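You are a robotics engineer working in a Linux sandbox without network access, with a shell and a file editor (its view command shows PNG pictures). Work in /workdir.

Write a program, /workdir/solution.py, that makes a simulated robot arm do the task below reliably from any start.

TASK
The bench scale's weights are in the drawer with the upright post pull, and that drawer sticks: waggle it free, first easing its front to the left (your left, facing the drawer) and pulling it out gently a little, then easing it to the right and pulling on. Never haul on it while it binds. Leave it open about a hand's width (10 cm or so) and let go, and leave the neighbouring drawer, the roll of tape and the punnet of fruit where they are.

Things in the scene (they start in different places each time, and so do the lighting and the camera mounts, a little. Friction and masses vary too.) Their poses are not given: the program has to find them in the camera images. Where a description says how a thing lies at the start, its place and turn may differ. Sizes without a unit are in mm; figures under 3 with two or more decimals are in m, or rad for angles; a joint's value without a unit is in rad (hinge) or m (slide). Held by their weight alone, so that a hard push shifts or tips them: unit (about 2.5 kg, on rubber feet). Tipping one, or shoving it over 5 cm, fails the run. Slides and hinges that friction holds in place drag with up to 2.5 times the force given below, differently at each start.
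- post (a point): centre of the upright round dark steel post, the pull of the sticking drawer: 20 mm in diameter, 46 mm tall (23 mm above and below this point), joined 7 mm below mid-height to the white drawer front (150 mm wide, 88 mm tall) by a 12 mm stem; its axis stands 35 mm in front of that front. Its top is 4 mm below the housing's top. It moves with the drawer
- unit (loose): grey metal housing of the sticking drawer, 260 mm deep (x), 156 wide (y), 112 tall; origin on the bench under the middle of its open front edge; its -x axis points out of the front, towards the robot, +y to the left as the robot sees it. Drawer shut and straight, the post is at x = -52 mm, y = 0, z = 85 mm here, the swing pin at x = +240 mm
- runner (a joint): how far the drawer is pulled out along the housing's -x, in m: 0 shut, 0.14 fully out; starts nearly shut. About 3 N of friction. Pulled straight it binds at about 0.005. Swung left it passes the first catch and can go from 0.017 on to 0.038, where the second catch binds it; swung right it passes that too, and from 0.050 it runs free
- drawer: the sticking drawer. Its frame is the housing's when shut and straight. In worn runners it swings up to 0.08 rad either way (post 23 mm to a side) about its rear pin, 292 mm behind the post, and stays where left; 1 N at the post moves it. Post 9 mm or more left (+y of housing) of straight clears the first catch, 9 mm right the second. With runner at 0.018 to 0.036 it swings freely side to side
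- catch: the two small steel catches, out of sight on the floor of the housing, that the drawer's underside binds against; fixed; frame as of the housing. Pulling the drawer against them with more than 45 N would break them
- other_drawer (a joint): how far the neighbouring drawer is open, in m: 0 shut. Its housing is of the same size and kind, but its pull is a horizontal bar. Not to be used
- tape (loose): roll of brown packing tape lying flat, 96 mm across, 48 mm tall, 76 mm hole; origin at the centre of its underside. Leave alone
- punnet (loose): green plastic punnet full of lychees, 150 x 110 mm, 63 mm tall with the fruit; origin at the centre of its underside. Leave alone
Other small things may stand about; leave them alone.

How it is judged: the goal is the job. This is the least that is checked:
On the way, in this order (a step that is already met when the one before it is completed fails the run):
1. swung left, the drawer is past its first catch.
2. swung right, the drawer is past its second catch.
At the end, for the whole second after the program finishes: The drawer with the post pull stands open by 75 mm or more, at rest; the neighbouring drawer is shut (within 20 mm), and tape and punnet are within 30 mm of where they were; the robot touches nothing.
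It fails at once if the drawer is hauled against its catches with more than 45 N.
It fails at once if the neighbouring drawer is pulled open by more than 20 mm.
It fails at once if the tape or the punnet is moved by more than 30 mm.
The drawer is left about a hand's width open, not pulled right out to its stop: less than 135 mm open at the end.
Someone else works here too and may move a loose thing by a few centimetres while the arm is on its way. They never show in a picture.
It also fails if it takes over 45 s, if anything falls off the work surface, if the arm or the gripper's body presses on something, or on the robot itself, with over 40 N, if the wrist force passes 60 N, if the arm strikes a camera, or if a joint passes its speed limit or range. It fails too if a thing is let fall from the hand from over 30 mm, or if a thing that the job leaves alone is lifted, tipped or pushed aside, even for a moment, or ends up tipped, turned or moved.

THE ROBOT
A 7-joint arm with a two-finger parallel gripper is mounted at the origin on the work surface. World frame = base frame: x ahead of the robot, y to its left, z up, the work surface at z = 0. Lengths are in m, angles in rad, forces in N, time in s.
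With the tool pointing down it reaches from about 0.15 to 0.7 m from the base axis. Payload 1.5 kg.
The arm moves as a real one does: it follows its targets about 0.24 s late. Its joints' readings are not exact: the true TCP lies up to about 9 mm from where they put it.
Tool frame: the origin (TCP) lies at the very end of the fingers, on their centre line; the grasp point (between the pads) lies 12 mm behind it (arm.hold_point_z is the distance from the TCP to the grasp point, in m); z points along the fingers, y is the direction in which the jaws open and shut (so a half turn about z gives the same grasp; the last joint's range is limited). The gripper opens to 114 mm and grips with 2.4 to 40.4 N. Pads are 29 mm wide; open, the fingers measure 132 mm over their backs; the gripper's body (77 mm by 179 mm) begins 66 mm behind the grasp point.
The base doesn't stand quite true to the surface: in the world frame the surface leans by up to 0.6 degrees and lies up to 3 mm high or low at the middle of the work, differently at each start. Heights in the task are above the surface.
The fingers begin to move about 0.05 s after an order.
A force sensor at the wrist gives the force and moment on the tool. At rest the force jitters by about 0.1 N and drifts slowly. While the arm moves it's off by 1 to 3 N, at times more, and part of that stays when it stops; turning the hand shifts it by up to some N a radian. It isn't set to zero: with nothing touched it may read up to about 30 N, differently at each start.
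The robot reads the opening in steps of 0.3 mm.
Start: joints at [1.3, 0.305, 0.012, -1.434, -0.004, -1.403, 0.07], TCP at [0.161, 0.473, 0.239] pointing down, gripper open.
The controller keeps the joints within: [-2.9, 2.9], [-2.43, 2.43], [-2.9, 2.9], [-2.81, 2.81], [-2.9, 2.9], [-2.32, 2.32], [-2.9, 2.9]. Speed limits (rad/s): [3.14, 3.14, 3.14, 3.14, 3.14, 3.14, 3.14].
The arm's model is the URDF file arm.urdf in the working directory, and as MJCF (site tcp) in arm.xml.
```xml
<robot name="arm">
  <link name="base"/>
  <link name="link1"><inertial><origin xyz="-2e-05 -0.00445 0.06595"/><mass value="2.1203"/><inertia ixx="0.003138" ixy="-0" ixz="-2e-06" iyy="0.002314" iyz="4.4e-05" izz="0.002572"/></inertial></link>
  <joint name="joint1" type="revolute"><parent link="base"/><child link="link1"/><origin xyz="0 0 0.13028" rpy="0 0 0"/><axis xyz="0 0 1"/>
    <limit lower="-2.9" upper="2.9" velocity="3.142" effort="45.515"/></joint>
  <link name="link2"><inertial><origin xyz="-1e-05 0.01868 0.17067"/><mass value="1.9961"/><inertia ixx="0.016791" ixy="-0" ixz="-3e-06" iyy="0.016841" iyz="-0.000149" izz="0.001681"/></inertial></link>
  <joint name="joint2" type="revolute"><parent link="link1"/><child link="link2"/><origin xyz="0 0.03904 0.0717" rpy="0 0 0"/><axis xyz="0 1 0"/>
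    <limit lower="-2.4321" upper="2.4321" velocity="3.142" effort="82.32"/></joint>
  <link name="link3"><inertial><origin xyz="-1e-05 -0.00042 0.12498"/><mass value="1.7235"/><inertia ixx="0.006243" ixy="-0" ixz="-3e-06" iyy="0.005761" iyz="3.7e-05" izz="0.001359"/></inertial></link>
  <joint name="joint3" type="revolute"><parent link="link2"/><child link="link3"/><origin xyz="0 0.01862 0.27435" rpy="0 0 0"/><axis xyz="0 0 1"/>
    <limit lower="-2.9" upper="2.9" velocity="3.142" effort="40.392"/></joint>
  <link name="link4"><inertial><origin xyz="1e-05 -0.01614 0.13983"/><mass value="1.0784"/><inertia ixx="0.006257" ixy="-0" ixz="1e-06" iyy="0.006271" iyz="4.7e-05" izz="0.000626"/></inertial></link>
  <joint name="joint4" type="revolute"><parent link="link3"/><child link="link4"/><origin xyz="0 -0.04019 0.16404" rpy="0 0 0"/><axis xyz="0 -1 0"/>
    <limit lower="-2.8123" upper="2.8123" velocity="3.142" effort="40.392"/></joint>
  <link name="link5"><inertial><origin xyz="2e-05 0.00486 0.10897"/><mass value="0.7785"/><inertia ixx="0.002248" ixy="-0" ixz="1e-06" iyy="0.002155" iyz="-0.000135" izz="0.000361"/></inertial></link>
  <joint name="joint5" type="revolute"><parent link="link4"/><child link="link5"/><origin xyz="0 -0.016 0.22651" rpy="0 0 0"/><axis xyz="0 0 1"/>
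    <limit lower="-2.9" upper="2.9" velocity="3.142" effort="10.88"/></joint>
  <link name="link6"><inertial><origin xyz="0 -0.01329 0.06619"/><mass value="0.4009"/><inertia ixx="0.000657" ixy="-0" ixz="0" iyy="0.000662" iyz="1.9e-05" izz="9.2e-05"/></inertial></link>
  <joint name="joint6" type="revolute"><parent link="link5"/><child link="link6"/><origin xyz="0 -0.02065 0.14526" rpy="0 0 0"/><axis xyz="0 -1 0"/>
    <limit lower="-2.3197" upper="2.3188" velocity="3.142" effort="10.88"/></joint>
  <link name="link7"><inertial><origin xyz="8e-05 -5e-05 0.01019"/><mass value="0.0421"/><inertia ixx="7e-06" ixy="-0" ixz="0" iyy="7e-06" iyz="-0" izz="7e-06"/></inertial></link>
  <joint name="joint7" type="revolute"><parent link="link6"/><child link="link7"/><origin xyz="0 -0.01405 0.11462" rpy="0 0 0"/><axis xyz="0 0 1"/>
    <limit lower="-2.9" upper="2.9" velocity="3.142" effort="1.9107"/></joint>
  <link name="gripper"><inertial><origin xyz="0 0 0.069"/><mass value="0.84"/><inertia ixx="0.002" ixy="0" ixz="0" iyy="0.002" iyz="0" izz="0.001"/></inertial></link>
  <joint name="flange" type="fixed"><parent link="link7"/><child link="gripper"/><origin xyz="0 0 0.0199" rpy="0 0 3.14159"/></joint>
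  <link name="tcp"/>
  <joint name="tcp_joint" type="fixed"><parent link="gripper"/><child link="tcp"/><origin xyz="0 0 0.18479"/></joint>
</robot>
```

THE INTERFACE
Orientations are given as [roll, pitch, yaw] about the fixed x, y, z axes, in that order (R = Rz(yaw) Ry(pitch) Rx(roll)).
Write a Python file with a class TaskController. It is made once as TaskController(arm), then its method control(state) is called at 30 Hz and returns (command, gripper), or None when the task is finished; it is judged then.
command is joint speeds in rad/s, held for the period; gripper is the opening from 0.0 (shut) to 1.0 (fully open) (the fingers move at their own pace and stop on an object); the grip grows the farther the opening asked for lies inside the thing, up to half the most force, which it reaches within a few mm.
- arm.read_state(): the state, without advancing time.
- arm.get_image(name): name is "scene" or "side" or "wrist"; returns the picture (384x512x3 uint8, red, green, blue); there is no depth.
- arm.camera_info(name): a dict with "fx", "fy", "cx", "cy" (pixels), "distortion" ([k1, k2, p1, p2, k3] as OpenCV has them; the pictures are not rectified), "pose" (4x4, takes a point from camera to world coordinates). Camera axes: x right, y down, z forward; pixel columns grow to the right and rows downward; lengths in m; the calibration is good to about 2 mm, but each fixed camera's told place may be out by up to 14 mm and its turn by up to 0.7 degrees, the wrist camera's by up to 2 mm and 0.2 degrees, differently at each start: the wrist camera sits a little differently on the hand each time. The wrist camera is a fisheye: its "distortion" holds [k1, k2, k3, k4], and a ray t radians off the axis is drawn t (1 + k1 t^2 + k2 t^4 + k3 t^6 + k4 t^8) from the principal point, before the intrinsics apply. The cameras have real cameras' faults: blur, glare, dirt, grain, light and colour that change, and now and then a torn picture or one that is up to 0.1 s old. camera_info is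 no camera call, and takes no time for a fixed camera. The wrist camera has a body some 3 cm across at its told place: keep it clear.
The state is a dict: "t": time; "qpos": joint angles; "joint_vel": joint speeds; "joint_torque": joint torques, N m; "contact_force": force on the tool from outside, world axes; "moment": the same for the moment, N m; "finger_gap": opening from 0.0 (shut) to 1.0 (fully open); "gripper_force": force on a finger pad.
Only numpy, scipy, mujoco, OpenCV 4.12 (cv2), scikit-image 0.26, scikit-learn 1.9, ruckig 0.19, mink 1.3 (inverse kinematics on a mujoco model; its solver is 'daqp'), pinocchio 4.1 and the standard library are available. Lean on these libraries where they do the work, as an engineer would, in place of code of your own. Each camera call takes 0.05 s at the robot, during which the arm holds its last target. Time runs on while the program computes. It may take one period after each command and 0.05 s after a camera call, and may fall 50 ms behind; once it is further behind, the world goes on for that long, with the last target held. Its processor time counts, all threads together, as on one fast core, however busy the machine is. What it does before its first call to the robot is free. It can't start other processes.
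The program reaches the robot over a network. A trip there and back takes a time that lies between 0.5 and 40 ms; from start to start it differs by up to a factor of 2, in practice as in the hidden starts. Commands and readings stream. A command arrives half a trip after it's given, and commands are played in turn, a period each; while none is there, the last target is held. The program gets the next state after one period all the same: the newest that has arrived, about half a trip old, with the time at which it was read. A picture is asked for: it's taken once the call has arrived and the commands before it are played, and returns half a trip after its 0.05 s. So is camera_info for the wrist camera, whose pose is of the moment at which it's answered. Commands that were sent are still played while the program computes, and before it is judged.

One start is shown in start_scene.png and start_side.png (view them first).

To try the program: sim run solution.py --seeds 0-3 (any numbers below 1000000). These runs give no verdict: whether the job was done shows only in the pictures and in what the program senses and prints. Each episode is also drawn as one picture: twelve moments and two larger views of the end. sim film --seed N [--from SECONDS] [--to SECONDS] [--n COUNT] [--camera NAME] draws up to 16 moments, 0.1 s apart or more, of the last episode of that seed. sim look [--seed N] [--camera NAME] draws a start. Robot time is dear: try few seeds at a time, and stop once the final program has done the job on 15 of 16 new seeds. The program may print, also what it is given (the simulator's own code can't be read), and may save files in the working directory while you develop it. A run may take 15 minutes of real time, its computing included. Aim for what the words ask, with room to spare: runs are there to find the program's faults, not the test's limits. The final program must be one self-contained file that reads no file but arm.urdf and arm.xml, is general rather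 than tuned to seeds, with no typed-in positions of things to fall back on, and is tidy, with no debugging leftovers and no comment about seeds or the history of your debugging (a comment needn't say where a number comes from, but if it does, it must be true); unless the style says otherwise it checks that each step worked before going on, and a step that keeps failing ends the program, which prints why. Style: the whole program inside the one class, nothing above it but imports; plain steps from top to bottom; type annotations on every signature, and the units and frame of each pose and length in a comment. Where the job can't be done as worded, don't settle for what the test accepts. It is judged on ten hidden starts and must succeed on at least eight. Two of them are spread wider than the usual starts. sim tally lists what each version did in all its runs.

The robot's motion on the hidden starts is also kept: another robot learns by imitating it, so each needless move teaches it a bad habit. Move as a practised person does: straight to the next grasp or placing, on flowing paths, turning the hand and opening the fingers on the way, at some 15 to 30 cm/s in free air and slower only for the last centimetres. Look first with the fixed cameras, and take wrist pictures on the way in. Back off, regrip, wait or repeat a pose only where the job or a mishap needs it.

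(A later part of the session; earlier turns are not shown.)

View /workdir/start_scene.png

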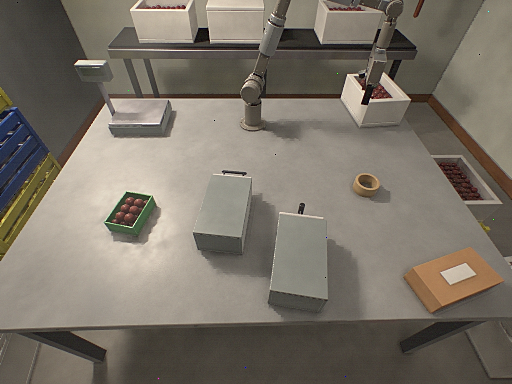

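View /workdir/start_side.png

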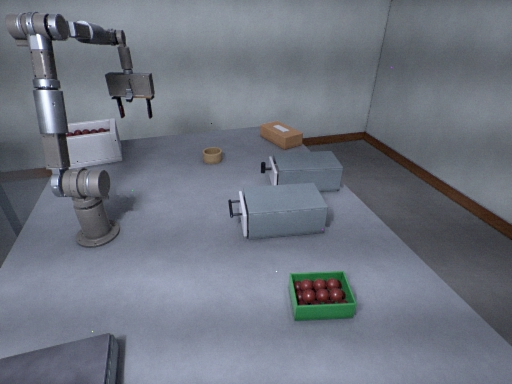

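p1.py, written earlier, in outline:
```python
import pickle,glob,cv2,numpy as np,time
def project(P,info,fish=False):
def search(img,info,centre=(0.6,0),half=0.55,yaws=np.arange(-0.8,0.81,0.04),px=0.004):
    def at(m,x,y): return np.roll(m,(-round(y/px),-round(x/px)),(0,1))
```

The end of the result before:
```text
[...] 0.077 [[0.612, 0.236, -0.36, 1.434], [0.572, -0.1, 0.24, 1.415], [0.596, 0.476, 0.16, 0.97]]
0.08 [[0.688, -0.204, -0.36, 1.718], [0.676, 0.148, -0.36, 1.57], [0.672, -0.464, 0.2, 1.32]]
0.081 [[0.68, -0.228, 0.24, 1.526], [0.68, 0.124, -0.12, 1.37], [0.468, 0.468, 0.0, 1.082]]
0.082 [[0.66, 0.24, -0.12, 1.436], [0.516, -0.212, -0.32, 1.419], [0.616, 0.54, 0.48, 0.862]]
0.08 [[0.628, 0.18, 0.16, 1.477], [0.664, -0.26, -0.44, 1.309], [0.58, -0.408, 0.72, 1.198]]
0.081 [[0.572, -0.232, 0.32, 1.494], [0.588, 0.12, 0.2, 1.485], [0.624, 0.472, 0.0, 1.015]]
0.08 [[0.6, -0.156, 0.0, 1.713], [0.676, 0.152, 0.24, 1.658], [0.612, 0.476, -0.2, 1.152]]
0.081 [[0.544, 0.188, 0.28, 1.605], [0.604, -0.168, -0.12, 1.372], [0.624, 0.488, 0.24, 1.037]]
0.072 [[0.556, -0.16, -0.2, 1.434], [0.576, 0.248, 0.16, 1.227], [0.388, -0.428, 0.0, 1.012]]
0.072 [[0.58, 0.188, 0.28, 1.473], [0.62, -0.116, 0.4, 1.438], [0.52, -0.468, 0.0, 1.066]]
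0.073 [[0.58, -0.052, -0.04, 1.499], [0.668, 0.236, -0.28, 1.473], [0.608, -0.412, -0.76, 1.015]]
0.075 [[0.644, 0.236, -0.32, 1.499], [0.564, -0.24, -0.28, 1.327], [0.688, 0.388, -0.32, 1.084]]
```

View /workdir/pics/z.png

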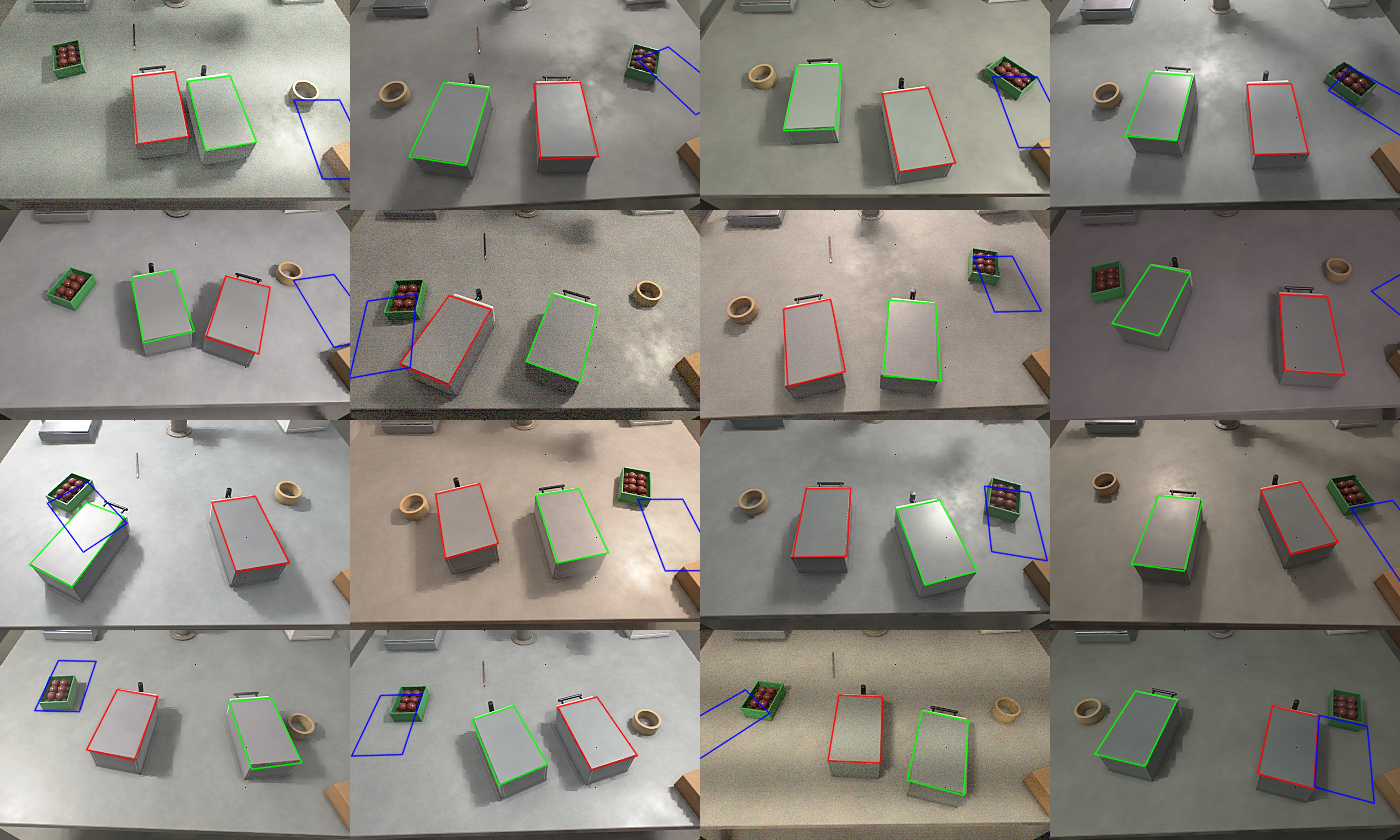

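```bash
cd /workdir; cat > p2.py <<'E'
from p1 import *
def search(img,info,centre=(0.6,0),half=0.55,yaws=np.arange(-0.8,0.81,0.04),px=0.004):
    n=int(half/px);a=np.arange(-n,n+1)*px
    X,Y=np.meshgrid(a+centre[0],a+centre[1])
    uv=project(np.stack([X,Y,np.full_like(X,.112)],-1),info).astype(np.float32)
    C=cv2.remap(np.log(img.astype(np.float32)+8),uv,None,cv2.INTER_LINEAR,borderMode=cv2.BORDER_REPLICATE)
    top=C.mean(2)
    ch=cv2.blur(C-top[...,None],(3,3));ch=np.abs(ch-np.median(ch[::4,::4],axis=(0,1))).max(2)
    col=cv2.dilate((ch>.18).astype(np.float32),np.ones((5,5)))
    dark=np.clip(cv2.morphologyEx(cv2.blur(top,(2,2),anchor=(0,0))*0+cv2.GaussianBlur(top,(0,0),.8),cv2.MORPH_BLACKHAT,np.ones((11,11))),0,None)
    dark=dark/(dark+.5)
    best=np.full(top.shape,-9.,np.float32);by=np.zeros(top.shape+(3,),np.float32)
    def at(m,x,y): return np.roll(m,(-round(y/px),-round(x/px)),(0,1))
    for yaw in yaws:
        M=cv2.getRotationMatrix2D((n,n),np.degrees(yaw),1)
        r,c,d=[cv2.warpAffine(m,M,top.shape,borderMode=cv2.BORDER_REPLICATE) for m in(top,col,dark)]
        lx=cv2.blur(r,(15,1));ly=cv2.blur(r,(1,11))
        gy=np.abs(at(lx,0,px)-at(lx,0,-px));gx=np.abs(at(ly,px,0)-at(ly,-px,0))
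        gy=gy/(gy+.06);gx=gx/(gx+.06)
        s=sum(at(gy,x,y) for x in(.035,.1,.16,.225) for y in(-.078,.078))/8
        s=s+sum(at(gx,.26,y) for y in(-.05,0,.05))/6
        ridge=np.clip(ly-np.maximum(at(ly,.012,0),at(ly,-.012,0)),0,None);ridge=cv2.dilate(ridge/(ridge+.1),np.ones((1,3)))
        s=s+sum(at(ridge,-.006,y) for y in(-.045,0,.045))/4
        s=s-5*at(cv2.blur(c,(77,33)),.09,0)
        d=cv2.blur(d,(7,3))
        post=d-np.maximum(at(d,0,.026),at(d,0,-.026))
        post=at(cv2.dilate(post,np.ones((9,5))),-.045,0)
        t=s+1.5*post
        t,s,post=[cv2.warpAffine(m,M,top.shape,flags=cv2.WARP_INVERSE_MAP|cv2.INTER_LINEAR) for m in (t,s,post)]
        k=t>best;by[k,0]=yaw;by[k,1]=s[k];by[k,2]=post[k];best=np.maximum(best,t)
    best[(np.hypot(X,Y)>.85)|(X<.25)]=0
    out=[]
    for i in range(3):
        j=np.unravel_index(best.argmax(),best.shape);out.append((X[j],Y[j],*by[j],best[j]))
        best[np.hypot(X-X[j],Y-Y[j])<.12]=0
    return out
if __name__=='__main__':
    D=[pickle.load(open(f,'rb')) for f in sorted(glob.glob('data/s*.pkl'))];ims=[]
    for d in D:
        t=time.time();o=search(d['scene'],d['scene_info']);print(round(time.time()-t,3),np.round(o,2).tolist())
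        im=d['scene'][...,::-1].copy()
        for p,c in zip(o,[(0,0,255),(0,255,0),(255,0,0)]):draw(im,d['scene_info'],p,c)
        ims.append(im[120:330,80:430])
    cv2.imwrite('pics/z.png',np.vstack([np.hstack(ims[i:i+4]) for i in range(0,16,4)]))
E
python p2.py
```

View /workdir/pics/z.png

```text
0.238 [[0.6, 0.12, 0.16, 1.51, 0.63, 2.46], [0.58, -0.08, 0.12, 1.7, 0.03, 1.74], [0.75, 0.04, 0.0, 0.64, 0.45, 1.31]]
0.217 [[0.66, -0.19, -0.24, 1.41, 0.57, 2.26], [0.66, 0.1, 0.0, 1.62, 0.04, 1.68], [0.79, -0.02, -0.56, 0.75, 0.42, 1.38]]
0.218 [[0.69, 0.09, 0.16, 1.6, 0.66, 2.58], [0.57, -0.21, 0.0, 1.41, 0.06, 1.49], [0.76, -0.09, 0.32, 0.84, 0.17, 1.09]]
0.223 [[0.62, 0.16, 0.0, 1.58, 0.63, 2.52], [0.63, -0.13, -0.28, 0.79, 0.41, 1.41], [0.76, -0.08, 0.4, 0.76, 0.3, 1.21]]
0.221 [[0.57, -0.1, 0.2, 1.41, 0.7, 2.46], [0.61, 0.24, -0.36, 1.43, 0.02, 1.46], [0.25, 0.0, 0.8, 0.27, 0.46, 0.96]]
0.219 [[0.69, -0.2, -0.36, 1.63, 0.58, 2.51], [0.68, 0.15, -0.36, 1.51, 0.03, 1.55], [0.41, -0.2, 0.0, 0.6, 0.55, 1.42]]
0.216 [[0.68, 0.13, -0.16, 1.34, 0.61, 2.26], [0.68, -0.23, 0.24, 1.53, 0.03, 1.58], [0.4, -0.19, 0.0, 0.58, 0.31, 1.03]]
0.217 [[0.52, -0.21, -0.32, 1.42, 0.58, 2.28], [0.66, 0.24, -0.12, 1.44, 0.05, 1.51], [0.75, 0.16, 0.08, 0.56, 0.32, 1.04]]
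0.209 [[0.63, 0.18, 0.16, 1.48, 0.64, 2.44], [0.78, -0.19, -0.12, 0.85, 0.57, 1.7], [0.68, -0.26, -0.48, 1.12, 0.16, 1.36]]
0.218 [[0.57, -0.23, 0.32, 1.5, 0.71, 2.56], [0.59, 0.12, 0.2, 1.48, 0.0, 1.49], [0.69, 0.04, 0.2, 0.84, 0.35, 1.36]]
0.22 [[0.68, 0.15, 0.24, 1.66, 0.5, 2.42], [0.6, -0.16, 0.0, 1.71, 0.01, 1.73], [0.76, 0.06, -0.36, 0.79, 0.43, 1.44]]
0.215 [[0.54, 0.19, 0.28, 1.53, 0.61, 2.45], [0.74, -0.11, -0.16, 0.77, 0.45, 1.45], [0.6, -0.17, -0.12, 1.37, 0.03, 1.42]]
0.213 [[0.56, -0.16, -0.2, 1.36, 0.62, 2.29], [0.57, 0.28, 0.0, 1.18, 0.06, 1.27], [0.76, 0.34, 0.0, 0.57, 0.32, 1.04]]
0.212 [[0.62, -0.12, 0.4, 1.44, 0.66, 2.43], [0.58, 0.19, 0.28, 1.42, 0.02, 1.46], [0.69, 0.13, 0.0, 0.57, 0.37, 1.13]]
0.221 [[0.58, -0.06, 0.0, 1.36, 0.65, 2.33], [0.66, 0.27, 0.76, 0.62, 0.53, 1.41], [0.25, -0.41, -0.2, 0.8, 0.34, 1.3]]
0.215 [[0.64, 0.24, -0.32, 1.43, 0.62, 2.36], [0.56, -0.25, -0.24, 1.3, 0.03, 1.35], [0.79, 0.31, 0.12, 0.65, 0.23, 0.99]]
```

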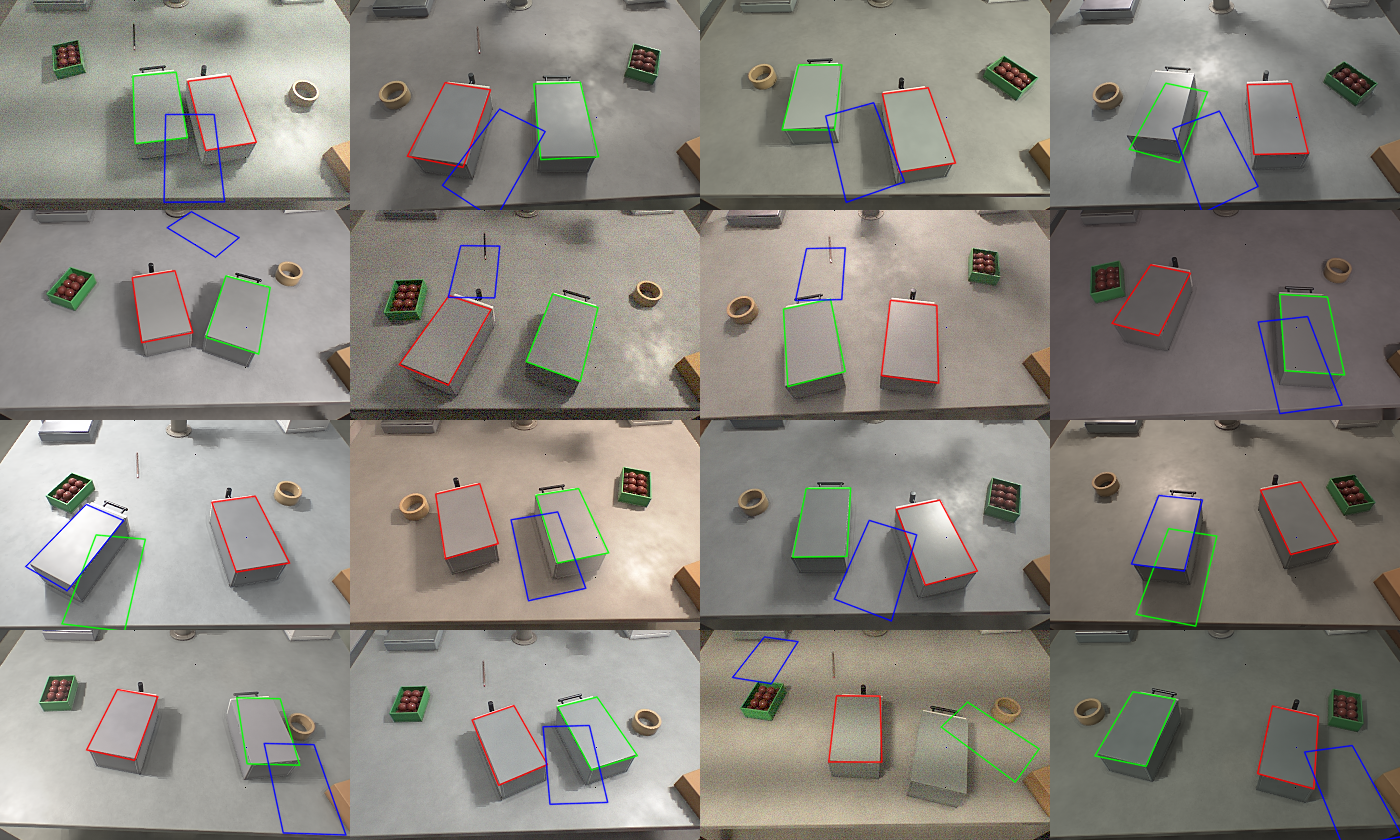

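```bash
cd /workdir; mkdir -p fly; { sed -n '1,/^def search/p' p1.py | head -n -1; sed -n '2,/^if __name__/p' p2.py | head -n -1; cat <<'E'
import mujoco, mink, os
from scipy.interpolate import BSpline
from scipy.spatial.transform import Rotation as Ro
class TaskController:
    def __init__(s,arm):
        s.arm=arm;s.m=mujoco.MjModel.from_xml_path('arm.xml');s.cfg=mink.Configuration(s.m)
        s.task=mink.FrameTask('tcp','site',1.,.3,lm_damping=1e-3);s.post=mink.PostureTask(s.m,cost=[0,0,.02,0,0,0,0])
        s.post.set_target(np.zeros(7));s.g=s.run();s.log=[];s.pics=[];s.grip=1.
    def control(s,st):
        s.st=st
        r=next(s.g,None)
        s.log.append((st,s.cfg.q.copy()))
        if r is None: pickle.dump(dict(log=s.log,pics=s.pics,est=s.est,info=s.info,q0=s.q0),open(f"fly/f{len(os.listdir('fly')):03d}.pkl",'wb'))
        return r
    def go(s,p):
        R=Ro.from_euler('xyz',[np.pi,-p[4],p[3]]).as_matrix()
        s.task.set_target(mink.SE3.from_rotation_and_translation(mink.SO3.from_matrix(R),p[:3]))
        q=s.cfg.q.copy()
        for i in range(2): s.cfg.integrate_inplace(mink.solve_ik(s.cfg,[s.task,s.post],1/30,'daqp',1e-5),1/30)
        return (s.cfg.q-q)*30,s.grip
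    def pic(s):
        a=s.st;im=s.arm.get_image('wrist');b=s.arm.read_state();s.pics.append((im,a,b))
    def run(s):
        s.q0=s.st['qpos'];s.info=s.arm.camera_info('wrist')
        o=search(s.arm.get_image('scene'),s.arm.camera_info('scene'))[0];s.est=o
        s.cfg.update(s.st['qpos']);T=s.cfg.get_transform_frame_to_world('tcp','site');R=T.rotation().as_matrix()
        p0=np.r_[T.translation(),np.arctan2(R[1,0],R[0,0]),0]
        g=np.array([o[0]-.052*np.cos(o[2]),o[1]-.052*np.sin(o[2]),.135,o[2],.2])
        up=lambda h:g+[0,0,h,0,0]
        d=p0-up(.1);mid=up(.1)+d*.15/np.linalg.norm(d[:3])
        c=np.array([p0,mid,up(.1),up(.02),g])
        P=BSpline(np.r_[0,0,np.linspace(0,1,4),1,1],c,2)(np.linspace(0,1,400))
        S=np.r_[0,np.cumsum(np.linalg.norm(np.diff(P[:,:3],axis=0),axis=1))]
        x=v=0;marks=[.25,.15,.08,.03]
        while x<S[-1]:
            v=min(v+.8/30,.28,np.sqrt(2*.3*(S[-1]-x))+.005);x+=v/30
            s.grip=1-.4*x/S[-1]
            if marks and S[-1]-x<marks[0]: marks.pop(0);s.pic()
            yield s.go(np.array([np.interp(x,S,P[:,i]) for i in range(5)]))
        for i in range(25):
            if i in(0,24): s.pic()
            yield s.go(g)
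E
} > fly.py; sim run fly.py --seeds 0-5; ls pics
```

```text
seed 0: ran (5.53 s, 0.23 s of it while the program computed)
  peaks (forces smoothed over 0.04 s; joint_speed as a share of its limit): {'wrist_N': 1.48, 'joint_speed': 0.19}
seed 1: ran (6.42 s, 0.21 s of it while the program computed)
  peaks (forces smoothed over 0.04 s; joint_speed as a share of its limit): {'wrist_N': 1.45, 'joint_speed': 0.23}
seed 2: ran (5.78 s, 0.2 s of it while the program computed)
  peaks (forces smoothed over 0.04 s; joint_speed as a share of its limit): {'wrist_N': 1.36, 'joint_speed': 0.19}
seed 3: ran (6.03 s, 0.22 s of it while the program computed)
  peaks (forces smoothed over 0.04 s; joint_speed as a share of its limit): {'wrist_N': 1.32, 'joint_speed': 0.24}
seed 4: ran (5.43 s, 0.22 s of it while the program computed)
  peaks (forces smoothed over 0.04 s; joint_speed as a share of its limit): {'wrist_N': 1.47, 'joint_speed': 0.18}
seed 5: ran (6.51 s, 0.22 s of it while the program computed)
  peaks (forces smoothed over 0.04 s; joint_speed as a share of its limit): {'wrist_N': 1.32, 'joint_speed': 0.22}
seed 0 drawn, picture: /workdir/pics/film_22_0.png
seed 1 drawn, picture: /workdir/pics/film_22_1.png
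seed 2 drawn, picture: /workdir/pics/film_22_2.png
seed 3 drawn, picture: /workdir/pics/film_22_3.png
seed 4 drawn, picture: /workdir/pics/film_22_4.png
seed 5 drawn, picture: /workdir/pics/film_22_5.png
6 run
film_22_0.png
film_22_1.png
film_22_2.png
film_22_3.png
film_22_4.png
film_22_5.png
look_1.png
look_2.png
m_scene.png
m_side.png
z.png
```

```bash
cd /workdir; cat > v.py <<'E'
import pickle,glob,cv2,numpy as np
np.set_printoptions(precision=4,suppress=True,linewidth=160)
F=[pickle.load(open(f,'rb')) for f in sorted(glob.glob('fly/*.pkl'))]
cv2.imwrite('pics/z.png',np.vstack([np.hstack([f['pics'][i][0][...,::-1] for i in(0,1,3,5)]) for f in F]))
f=F[1]
for im,a,b in f['pics']:print(a['t'],b['t'])
for st,q in f['log'][::4]:print(round(st['t'],3),q-st['qpos'],st['contact_force'].round(1),round(st['finger_gap'],2))
for f in F: print(f['log'][-1][1]-f['log'][-1][0]['qpos'])
E
python v.py
```

View /workdir/pics/z.png

View /workdir/pics/film_22_1.png

```text
1.7583 1.8167
2.15 2.2083
2.475 2.5333
2.8 2.8667
3.2667 3.325
4.125 4.1833
0.0 [ 0.0118 -0.0026 -0.0145 -0.0045  0.0002  0.0071 -0.0003] [ 2.3  4.3 -7.3] 1.0
0.425 [-0.0116 -0.0168 -0.0129 -0.0243 -0.0002  0.017   0.0028] [ 1.8  4.1 -7.2] 1.0
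0.558 [-0.0592 -0.0395 -0.006  -0.0578 -0.      0.0294  0.0071] [ 1.3  5.2 -7.8] 0.99
0.692 [-0.1079 -0.0581 -0.0016 -0.0816  0.      0.0409  0.0075] [ 0.9  5.3 -7.3] 0.97
0.825 [-0.1355 -0.0605  0.0011 -0.0838  0.0004  0.0445  0.0038] [ 1.1  4.1 -6.9] 0.95
0.958 [-0.15   -0.0531  0.0023 -0.0739  0.0007  0.0461 -0.0015] [ 1.5  3.4 -7.5] 0.92
1.092 [-0.1582 -0.0415  0.0029 -0.0591  0.0011  0.0462 -0.0068] [ 2.8  4.4 -7. ] 0.9
1.225 [-0.163  -0.0282  0.0031 -0.0428  0.0015  0.0436 -0.0119] [ 3.8  4.4 -7.2] 0.88
1.358 [-0.165  -0.0143  0.0032 -0.0264  0.002   0.0412 -0.0137] [ 3.6  6.2 -8.3] 0.85
1.492 [-0.1646 -0.0004  0.0032 -0.0102  0.0022  0.039  -0.0132] [ 4.4  4.6 -6.6] 0.83
1.625 [-0.1619  0.0132  0.0032  0.0056  0.0022  0.0369 -0.0105] [ 4.4  4.6 -5.6] 0.8
1.758 [-0.1569  0.0299  0.0032  0.024   0.0018  0.0347 -0.0054] [ 3.9  3.9 -7.5] 0.78
1.95 [-0.1236  0.041   0.007   0.039   0.0015  0.0286  0.002 ] [ 6.2  2.3 -7.3] 0.75
2.083 [-0.1301  0.0545  0.0038  0.0556 -0.001   0.0271  0.0112] [ 4.6  3.1 -7. ] 0.73
2.275 [-0.0997  0.0566  0.0052  0.0566 -0.0013  0.0236  0.0212] [ 7.2  2.9 -6.1] 0.7
2.408 [-0.0998  0.073   0.005   0.0518 -0.0038  0.0474  0.0306] [ 5.9  1.6 -6.7] 0.68
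2.6 [-0.052   0.0606  0.0042 -0.0085 -0.003   0.084   0.021 ] [ 5.2  0.8 -6.7] 0.66
2.733 [-0.0201  0.0505  0.0081 -0.0586 -0.0004  0.1127  0.0088] [ 5.9  1.7 -8. ] 0.64
2.933 [-0.0055  0.0325  0.0037 -0.0591  0.0004  0.0872  0.0006] [ 5.5  2.1 -6.7] 0.62
3.067 [-0.0012  0.0305  0.0038 -0.0554  0.0012  0.0796 -0.0007] [ 5.3  2.  -6. ] 0.61
3.2 [ 0.0003  0.0227  0.0034 -0.0408  0.0018  0.0573 -0.0006] [ 5.2  1.  -6.6] 0.61
3.392 [ 0.0004  0.007   0.0029 -0.016   0.0028  0.0186 -0.001 ] [ 5.1  1.2 -6.4] 0.6
3.525 [ 0.001   0.0026  0.0028 -0.0092  0.0032  0.0071 -0.001 ] [ 5.7  1.5 -6.8] 0.6
3.658 [ 0.0015  0.001   0.0028 -0.0066  0.0033  0.0026 -0.001 ] [ 5.3  1.4 -6.7] 0.6
3.792 [ 0.0018  0.0005  0.0027 -0.0056  0.0033  0.001  -0.001 ] [ 5.4  1.4 -6.4] 0.6
3.925 [ 0.0019  0.0002  0.0028 -0.0052  0.0033  0.0004 -0.001 ] [ 5.3  1.5 -6.5] 0.6
4.058 [ 0.0019  0.0001  0.0027 -0.0051  0.0033  0.0002 -0.001 ] [ 5.4  1.5 -6.3] 0.6
[ 0.0011  0.0001  0.0026 -0.005   0.0033  0.0016 -0.0003]
[ 0.0019  0.      0.0027 -0.005   0.0033  0.0002 -0.001 ]
[-0.0021  0.      0.0027 -0.005   0.0034  0.0028 -0.0003]
[ 0.0028  0.      0.0028 -0.0002  0.0032 -0.0024 -0.0003]
[ 0.0022  0.0045  0.0026 -0.0049  0.0029 -0.0006 -0.0014]
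[ 0.0021  0.      0.0028 -0.005   0.0048  0.0029 -0.0004]
```

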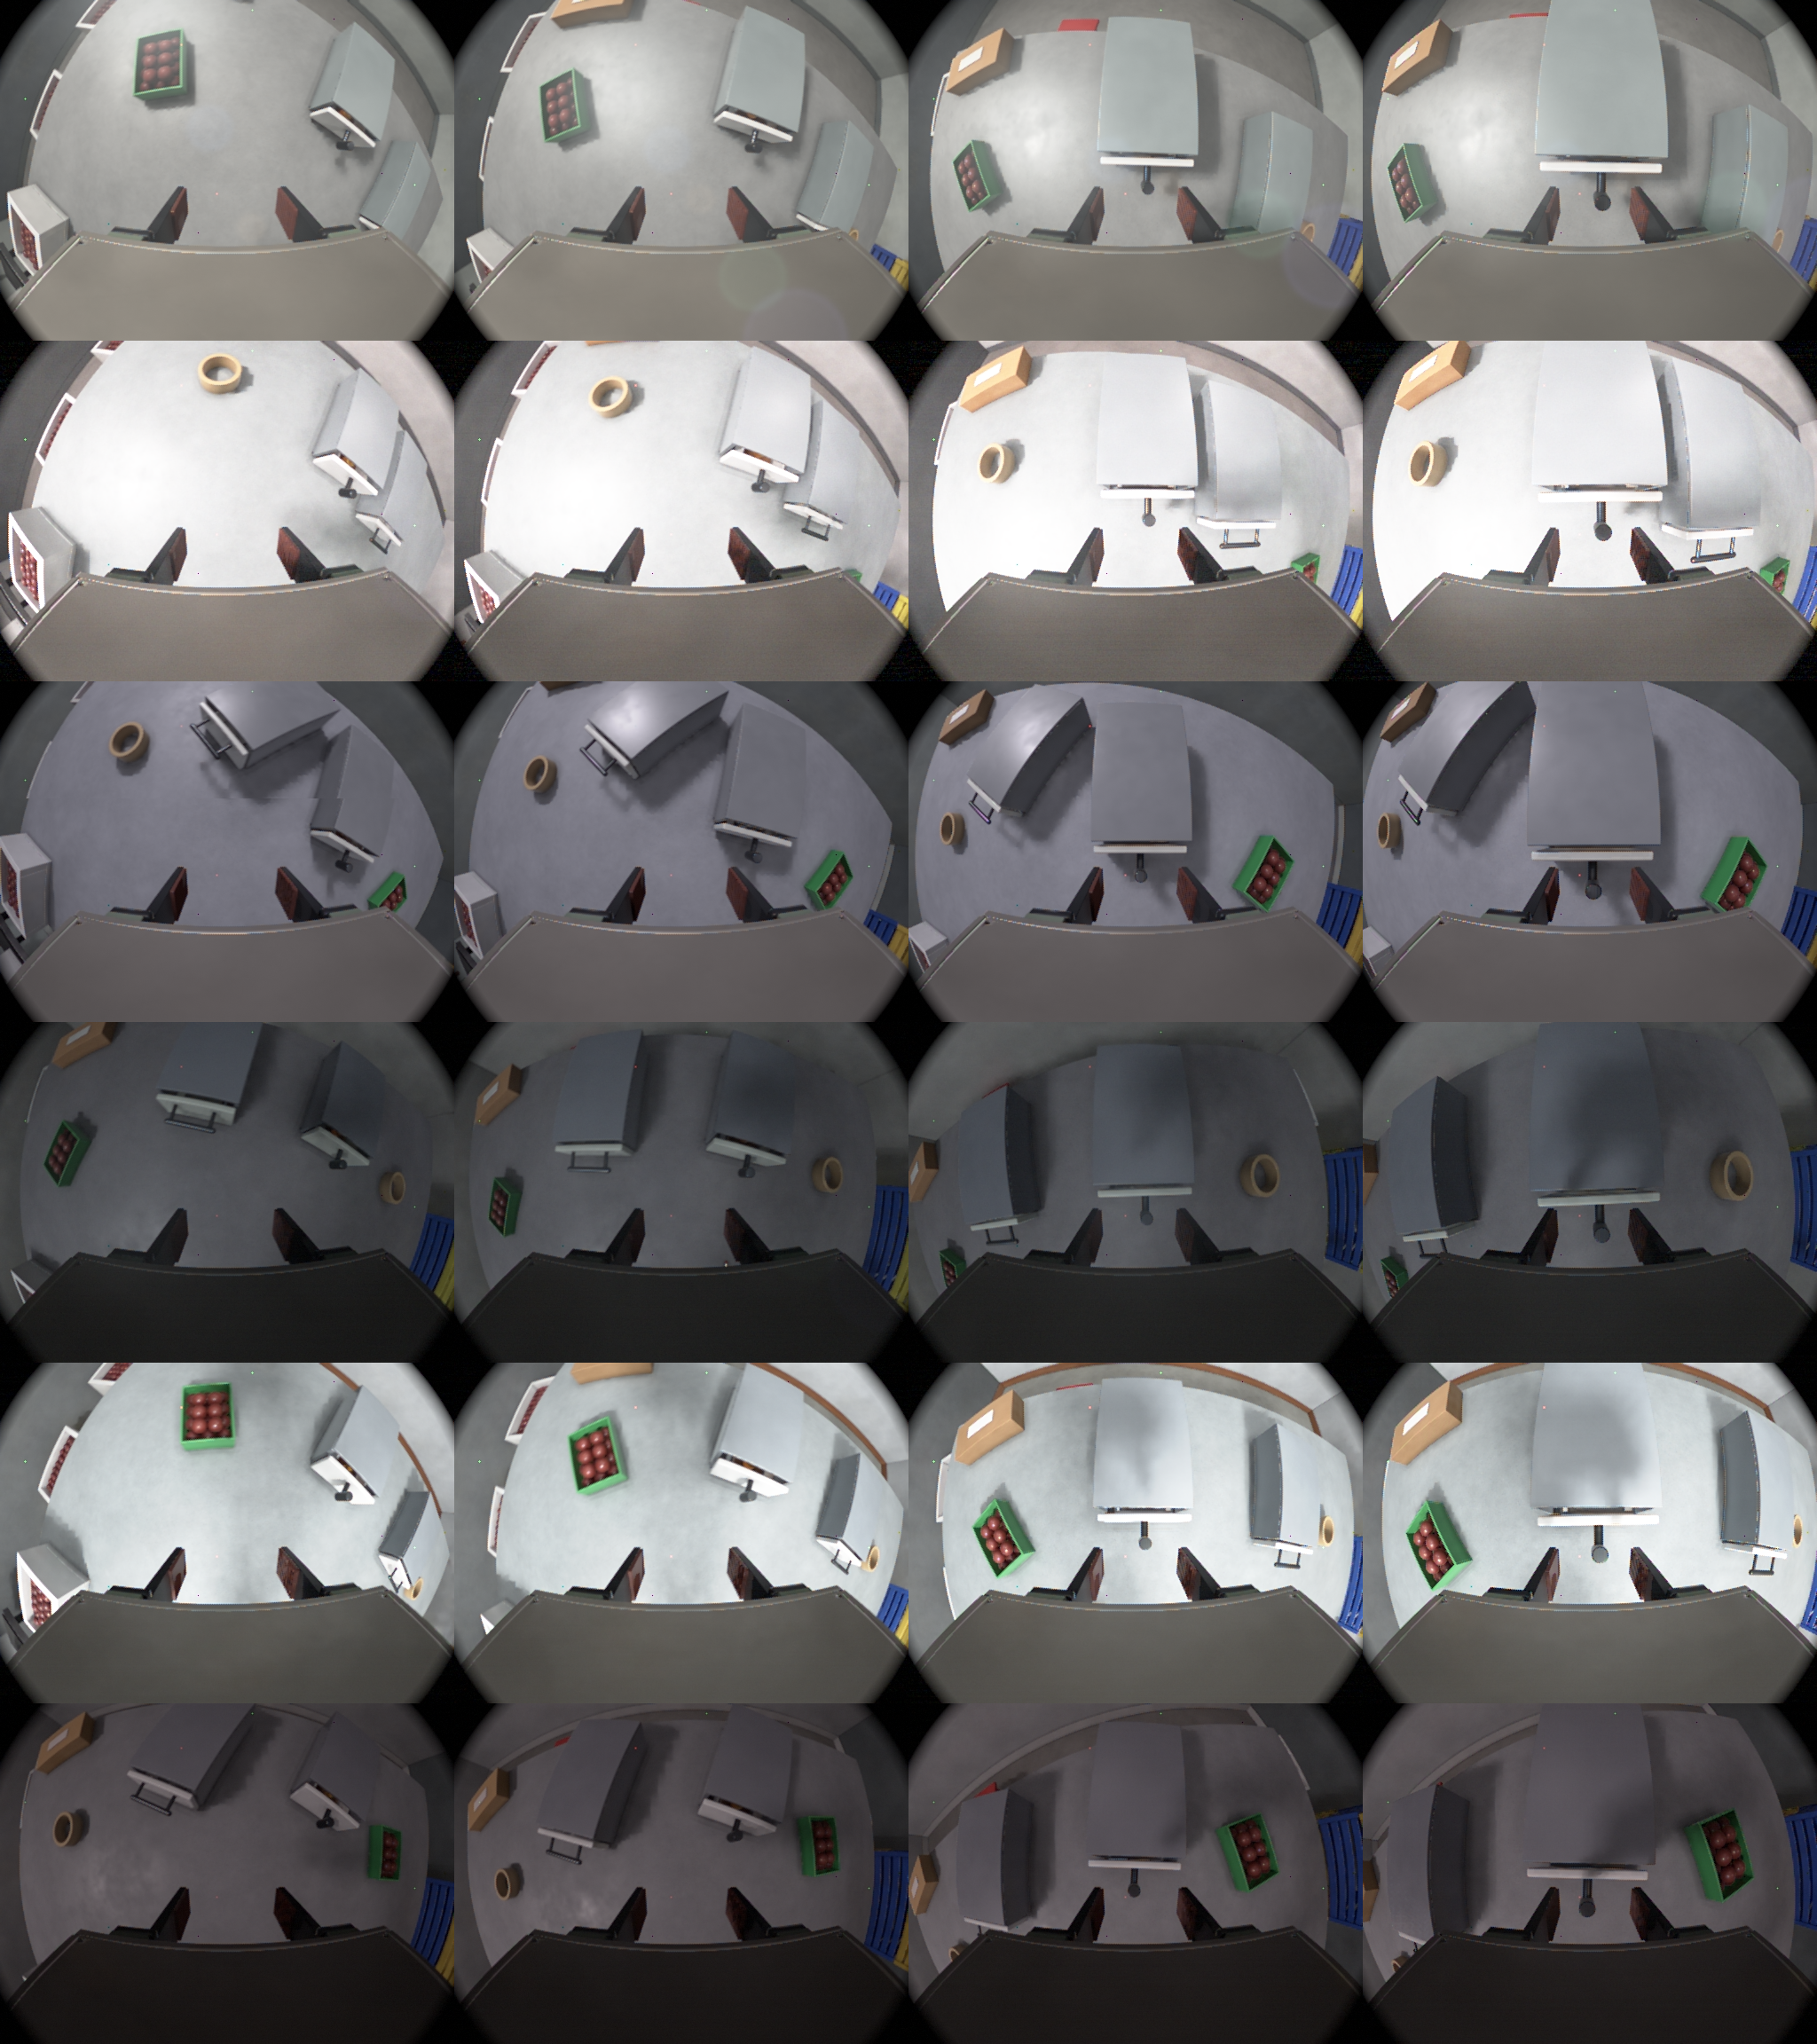

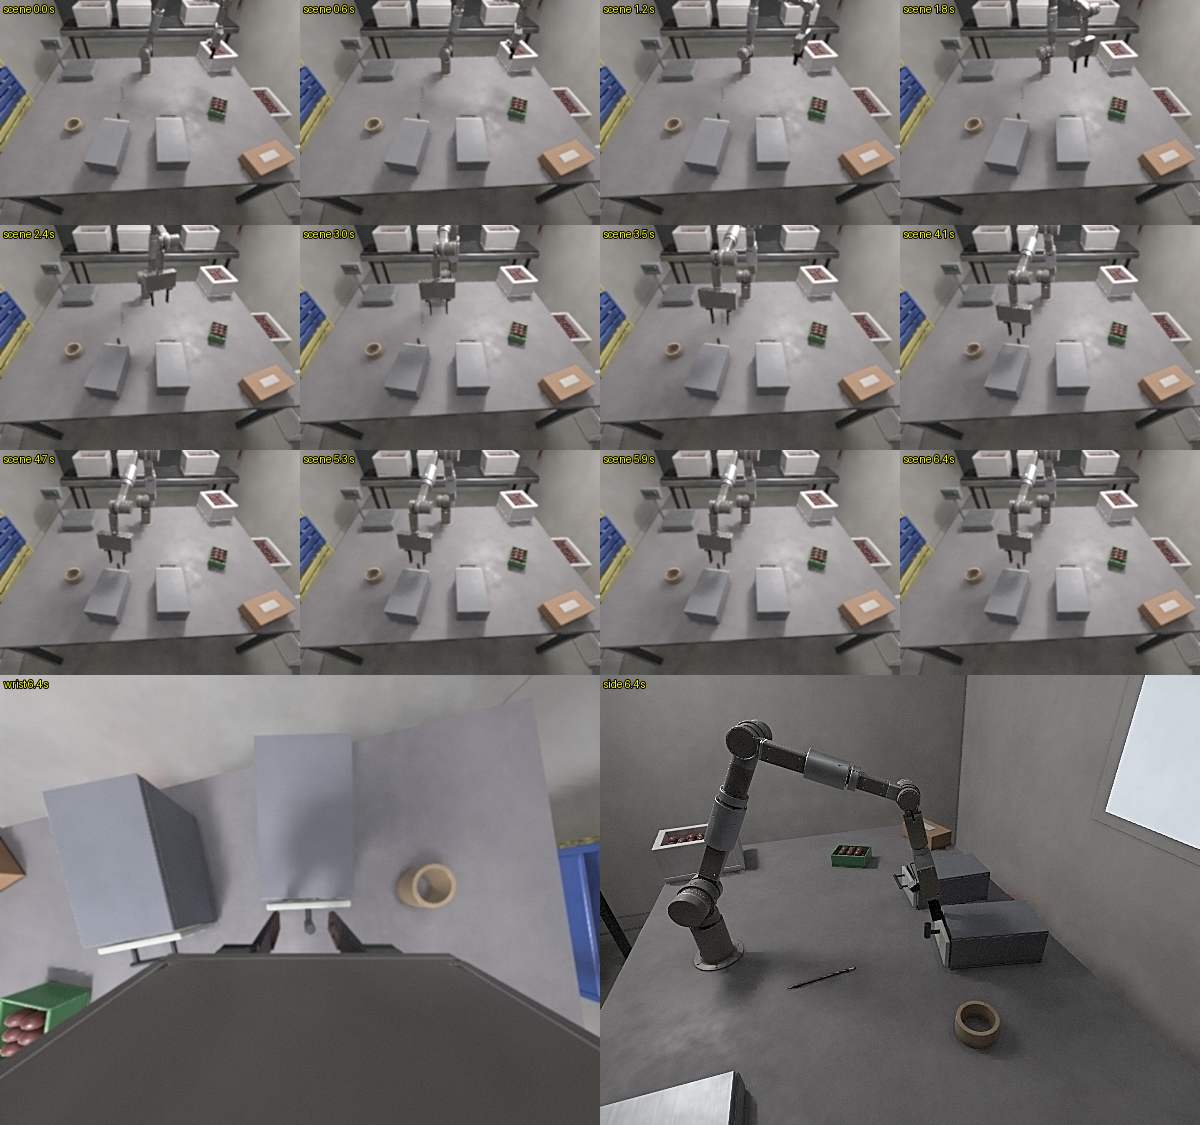

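```bash
cd /workdir; cat > v2.py <<'E'
from p1 import *
import mujoco
np.set_printoptions(precision=4,suppress=True,linewidth=160)
m=mujoco.MjModel.from_xml_path('arm.xml');d=mujoco.MjData(m)
def fk(q):
    d.qpos[:]=q;mujoco.mj_kinematics(m,d);T=np.eye(4);T[:3,:3]=d.site_xmat[0].reshape(3,3);T[:3,3]=d.site_xpos[0];return T
F=[pickle.load(open(f,'rb')) for f in sorted(glob.glob('fly/*.pkl'))]
if __name__=='__main__':
  out=[]
  for f in F:
    print(f['q0'],f['log'][1][0]['qpos'],f['log'][1][0]['t'],(np.linalg.inv(fk(f['q0']))@f['info']['pose'])[:3,3])
    im,a,b=f['pics'][5];info=dict(f['info']);info['pose']=fk(b['qpos'])@np.linalg.inv(fk(f['q0']))@f['info']['pose']
    o=f['est'];c,s=np.cos(o[2]),np.sin(o[2])
    Y,X=np.meshgrid(np.arange(.11,-.11,-.0004),np.arange(.12,-.1,-.0004))
    uv=project(np.stack([o[0]+c*X-s*Y,o[1]+s*X+c*Y,X*0+.112],-1),info,True).astype(np.float32)
    r=cv2.remap(im,uv,None,cv2.INTER_CUBIC);out.append(cv2.normalize(r,None,0,255,cv2.NORM_MINMAX)[...,::-1])
  cv2.imwrite('pics/z.png',np.vstack([np.hstack(out[:3]),np.hstack(out[3:])]))
E
python v2.py
```

View /workdir/pics/z.png

```text
[ 1.3007  0.3049  0.0146 -1.4388 -0.0003 -1.4013  0.0693] [ 1.3007  0.3049  0.0146 -1.4388 -0.0003 -1.4014  0.0693] 0.3 [ 0.0736 -0.0078 -0.1658]
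[ 1.3017  0.3049  0.0145 -1.4388 -0.0003 -1.4028  0.0688] [ 1.3017  0.3049  0.0145 -1.4388 -0.0003 -1.403   0.0688] 0.325 [ 0.0736 -0.0078 -0.1657]
[ 1.2986  0.3049  0.0146 -1.4388 -0.0002 -1.4001  0.0693] [ 1.2975  0.3049  0.0144 -1.4387 -0.0005 -1.4002  0.0694] 0.3167 [ 0.0736 -0.0078 -0.1657]
[ 1.3019  0.3049  0.0145 -1.4339 -0.0004 -1.4053  0.0695] [ 1.302   0.3049  0.0146 -1.4339 -0.0002 -1.4057  0.0695] 0.3 [ 0.0736 -0.0078 -0.1657]
[ 1.3017  0.3093  0.0145 -1.4387 -0.0007 -1.4036  0.0683] [ 1.3019  0.3093  0.0145 -1.4387 -0.0006 -1.4036  0.0683] 0.3083 [ 0.0736 -0.0078 -0.1657]
[ 1.3017  0.3049  0.0146 -1.4388  0.0012 -1.4     0.0693] [ 1.3017  0.3049  0.0146 -1.4388  0.0012 -1.4     0.0693] 0.3083 [ 0.0736 -0.0078 -0.1658]
```

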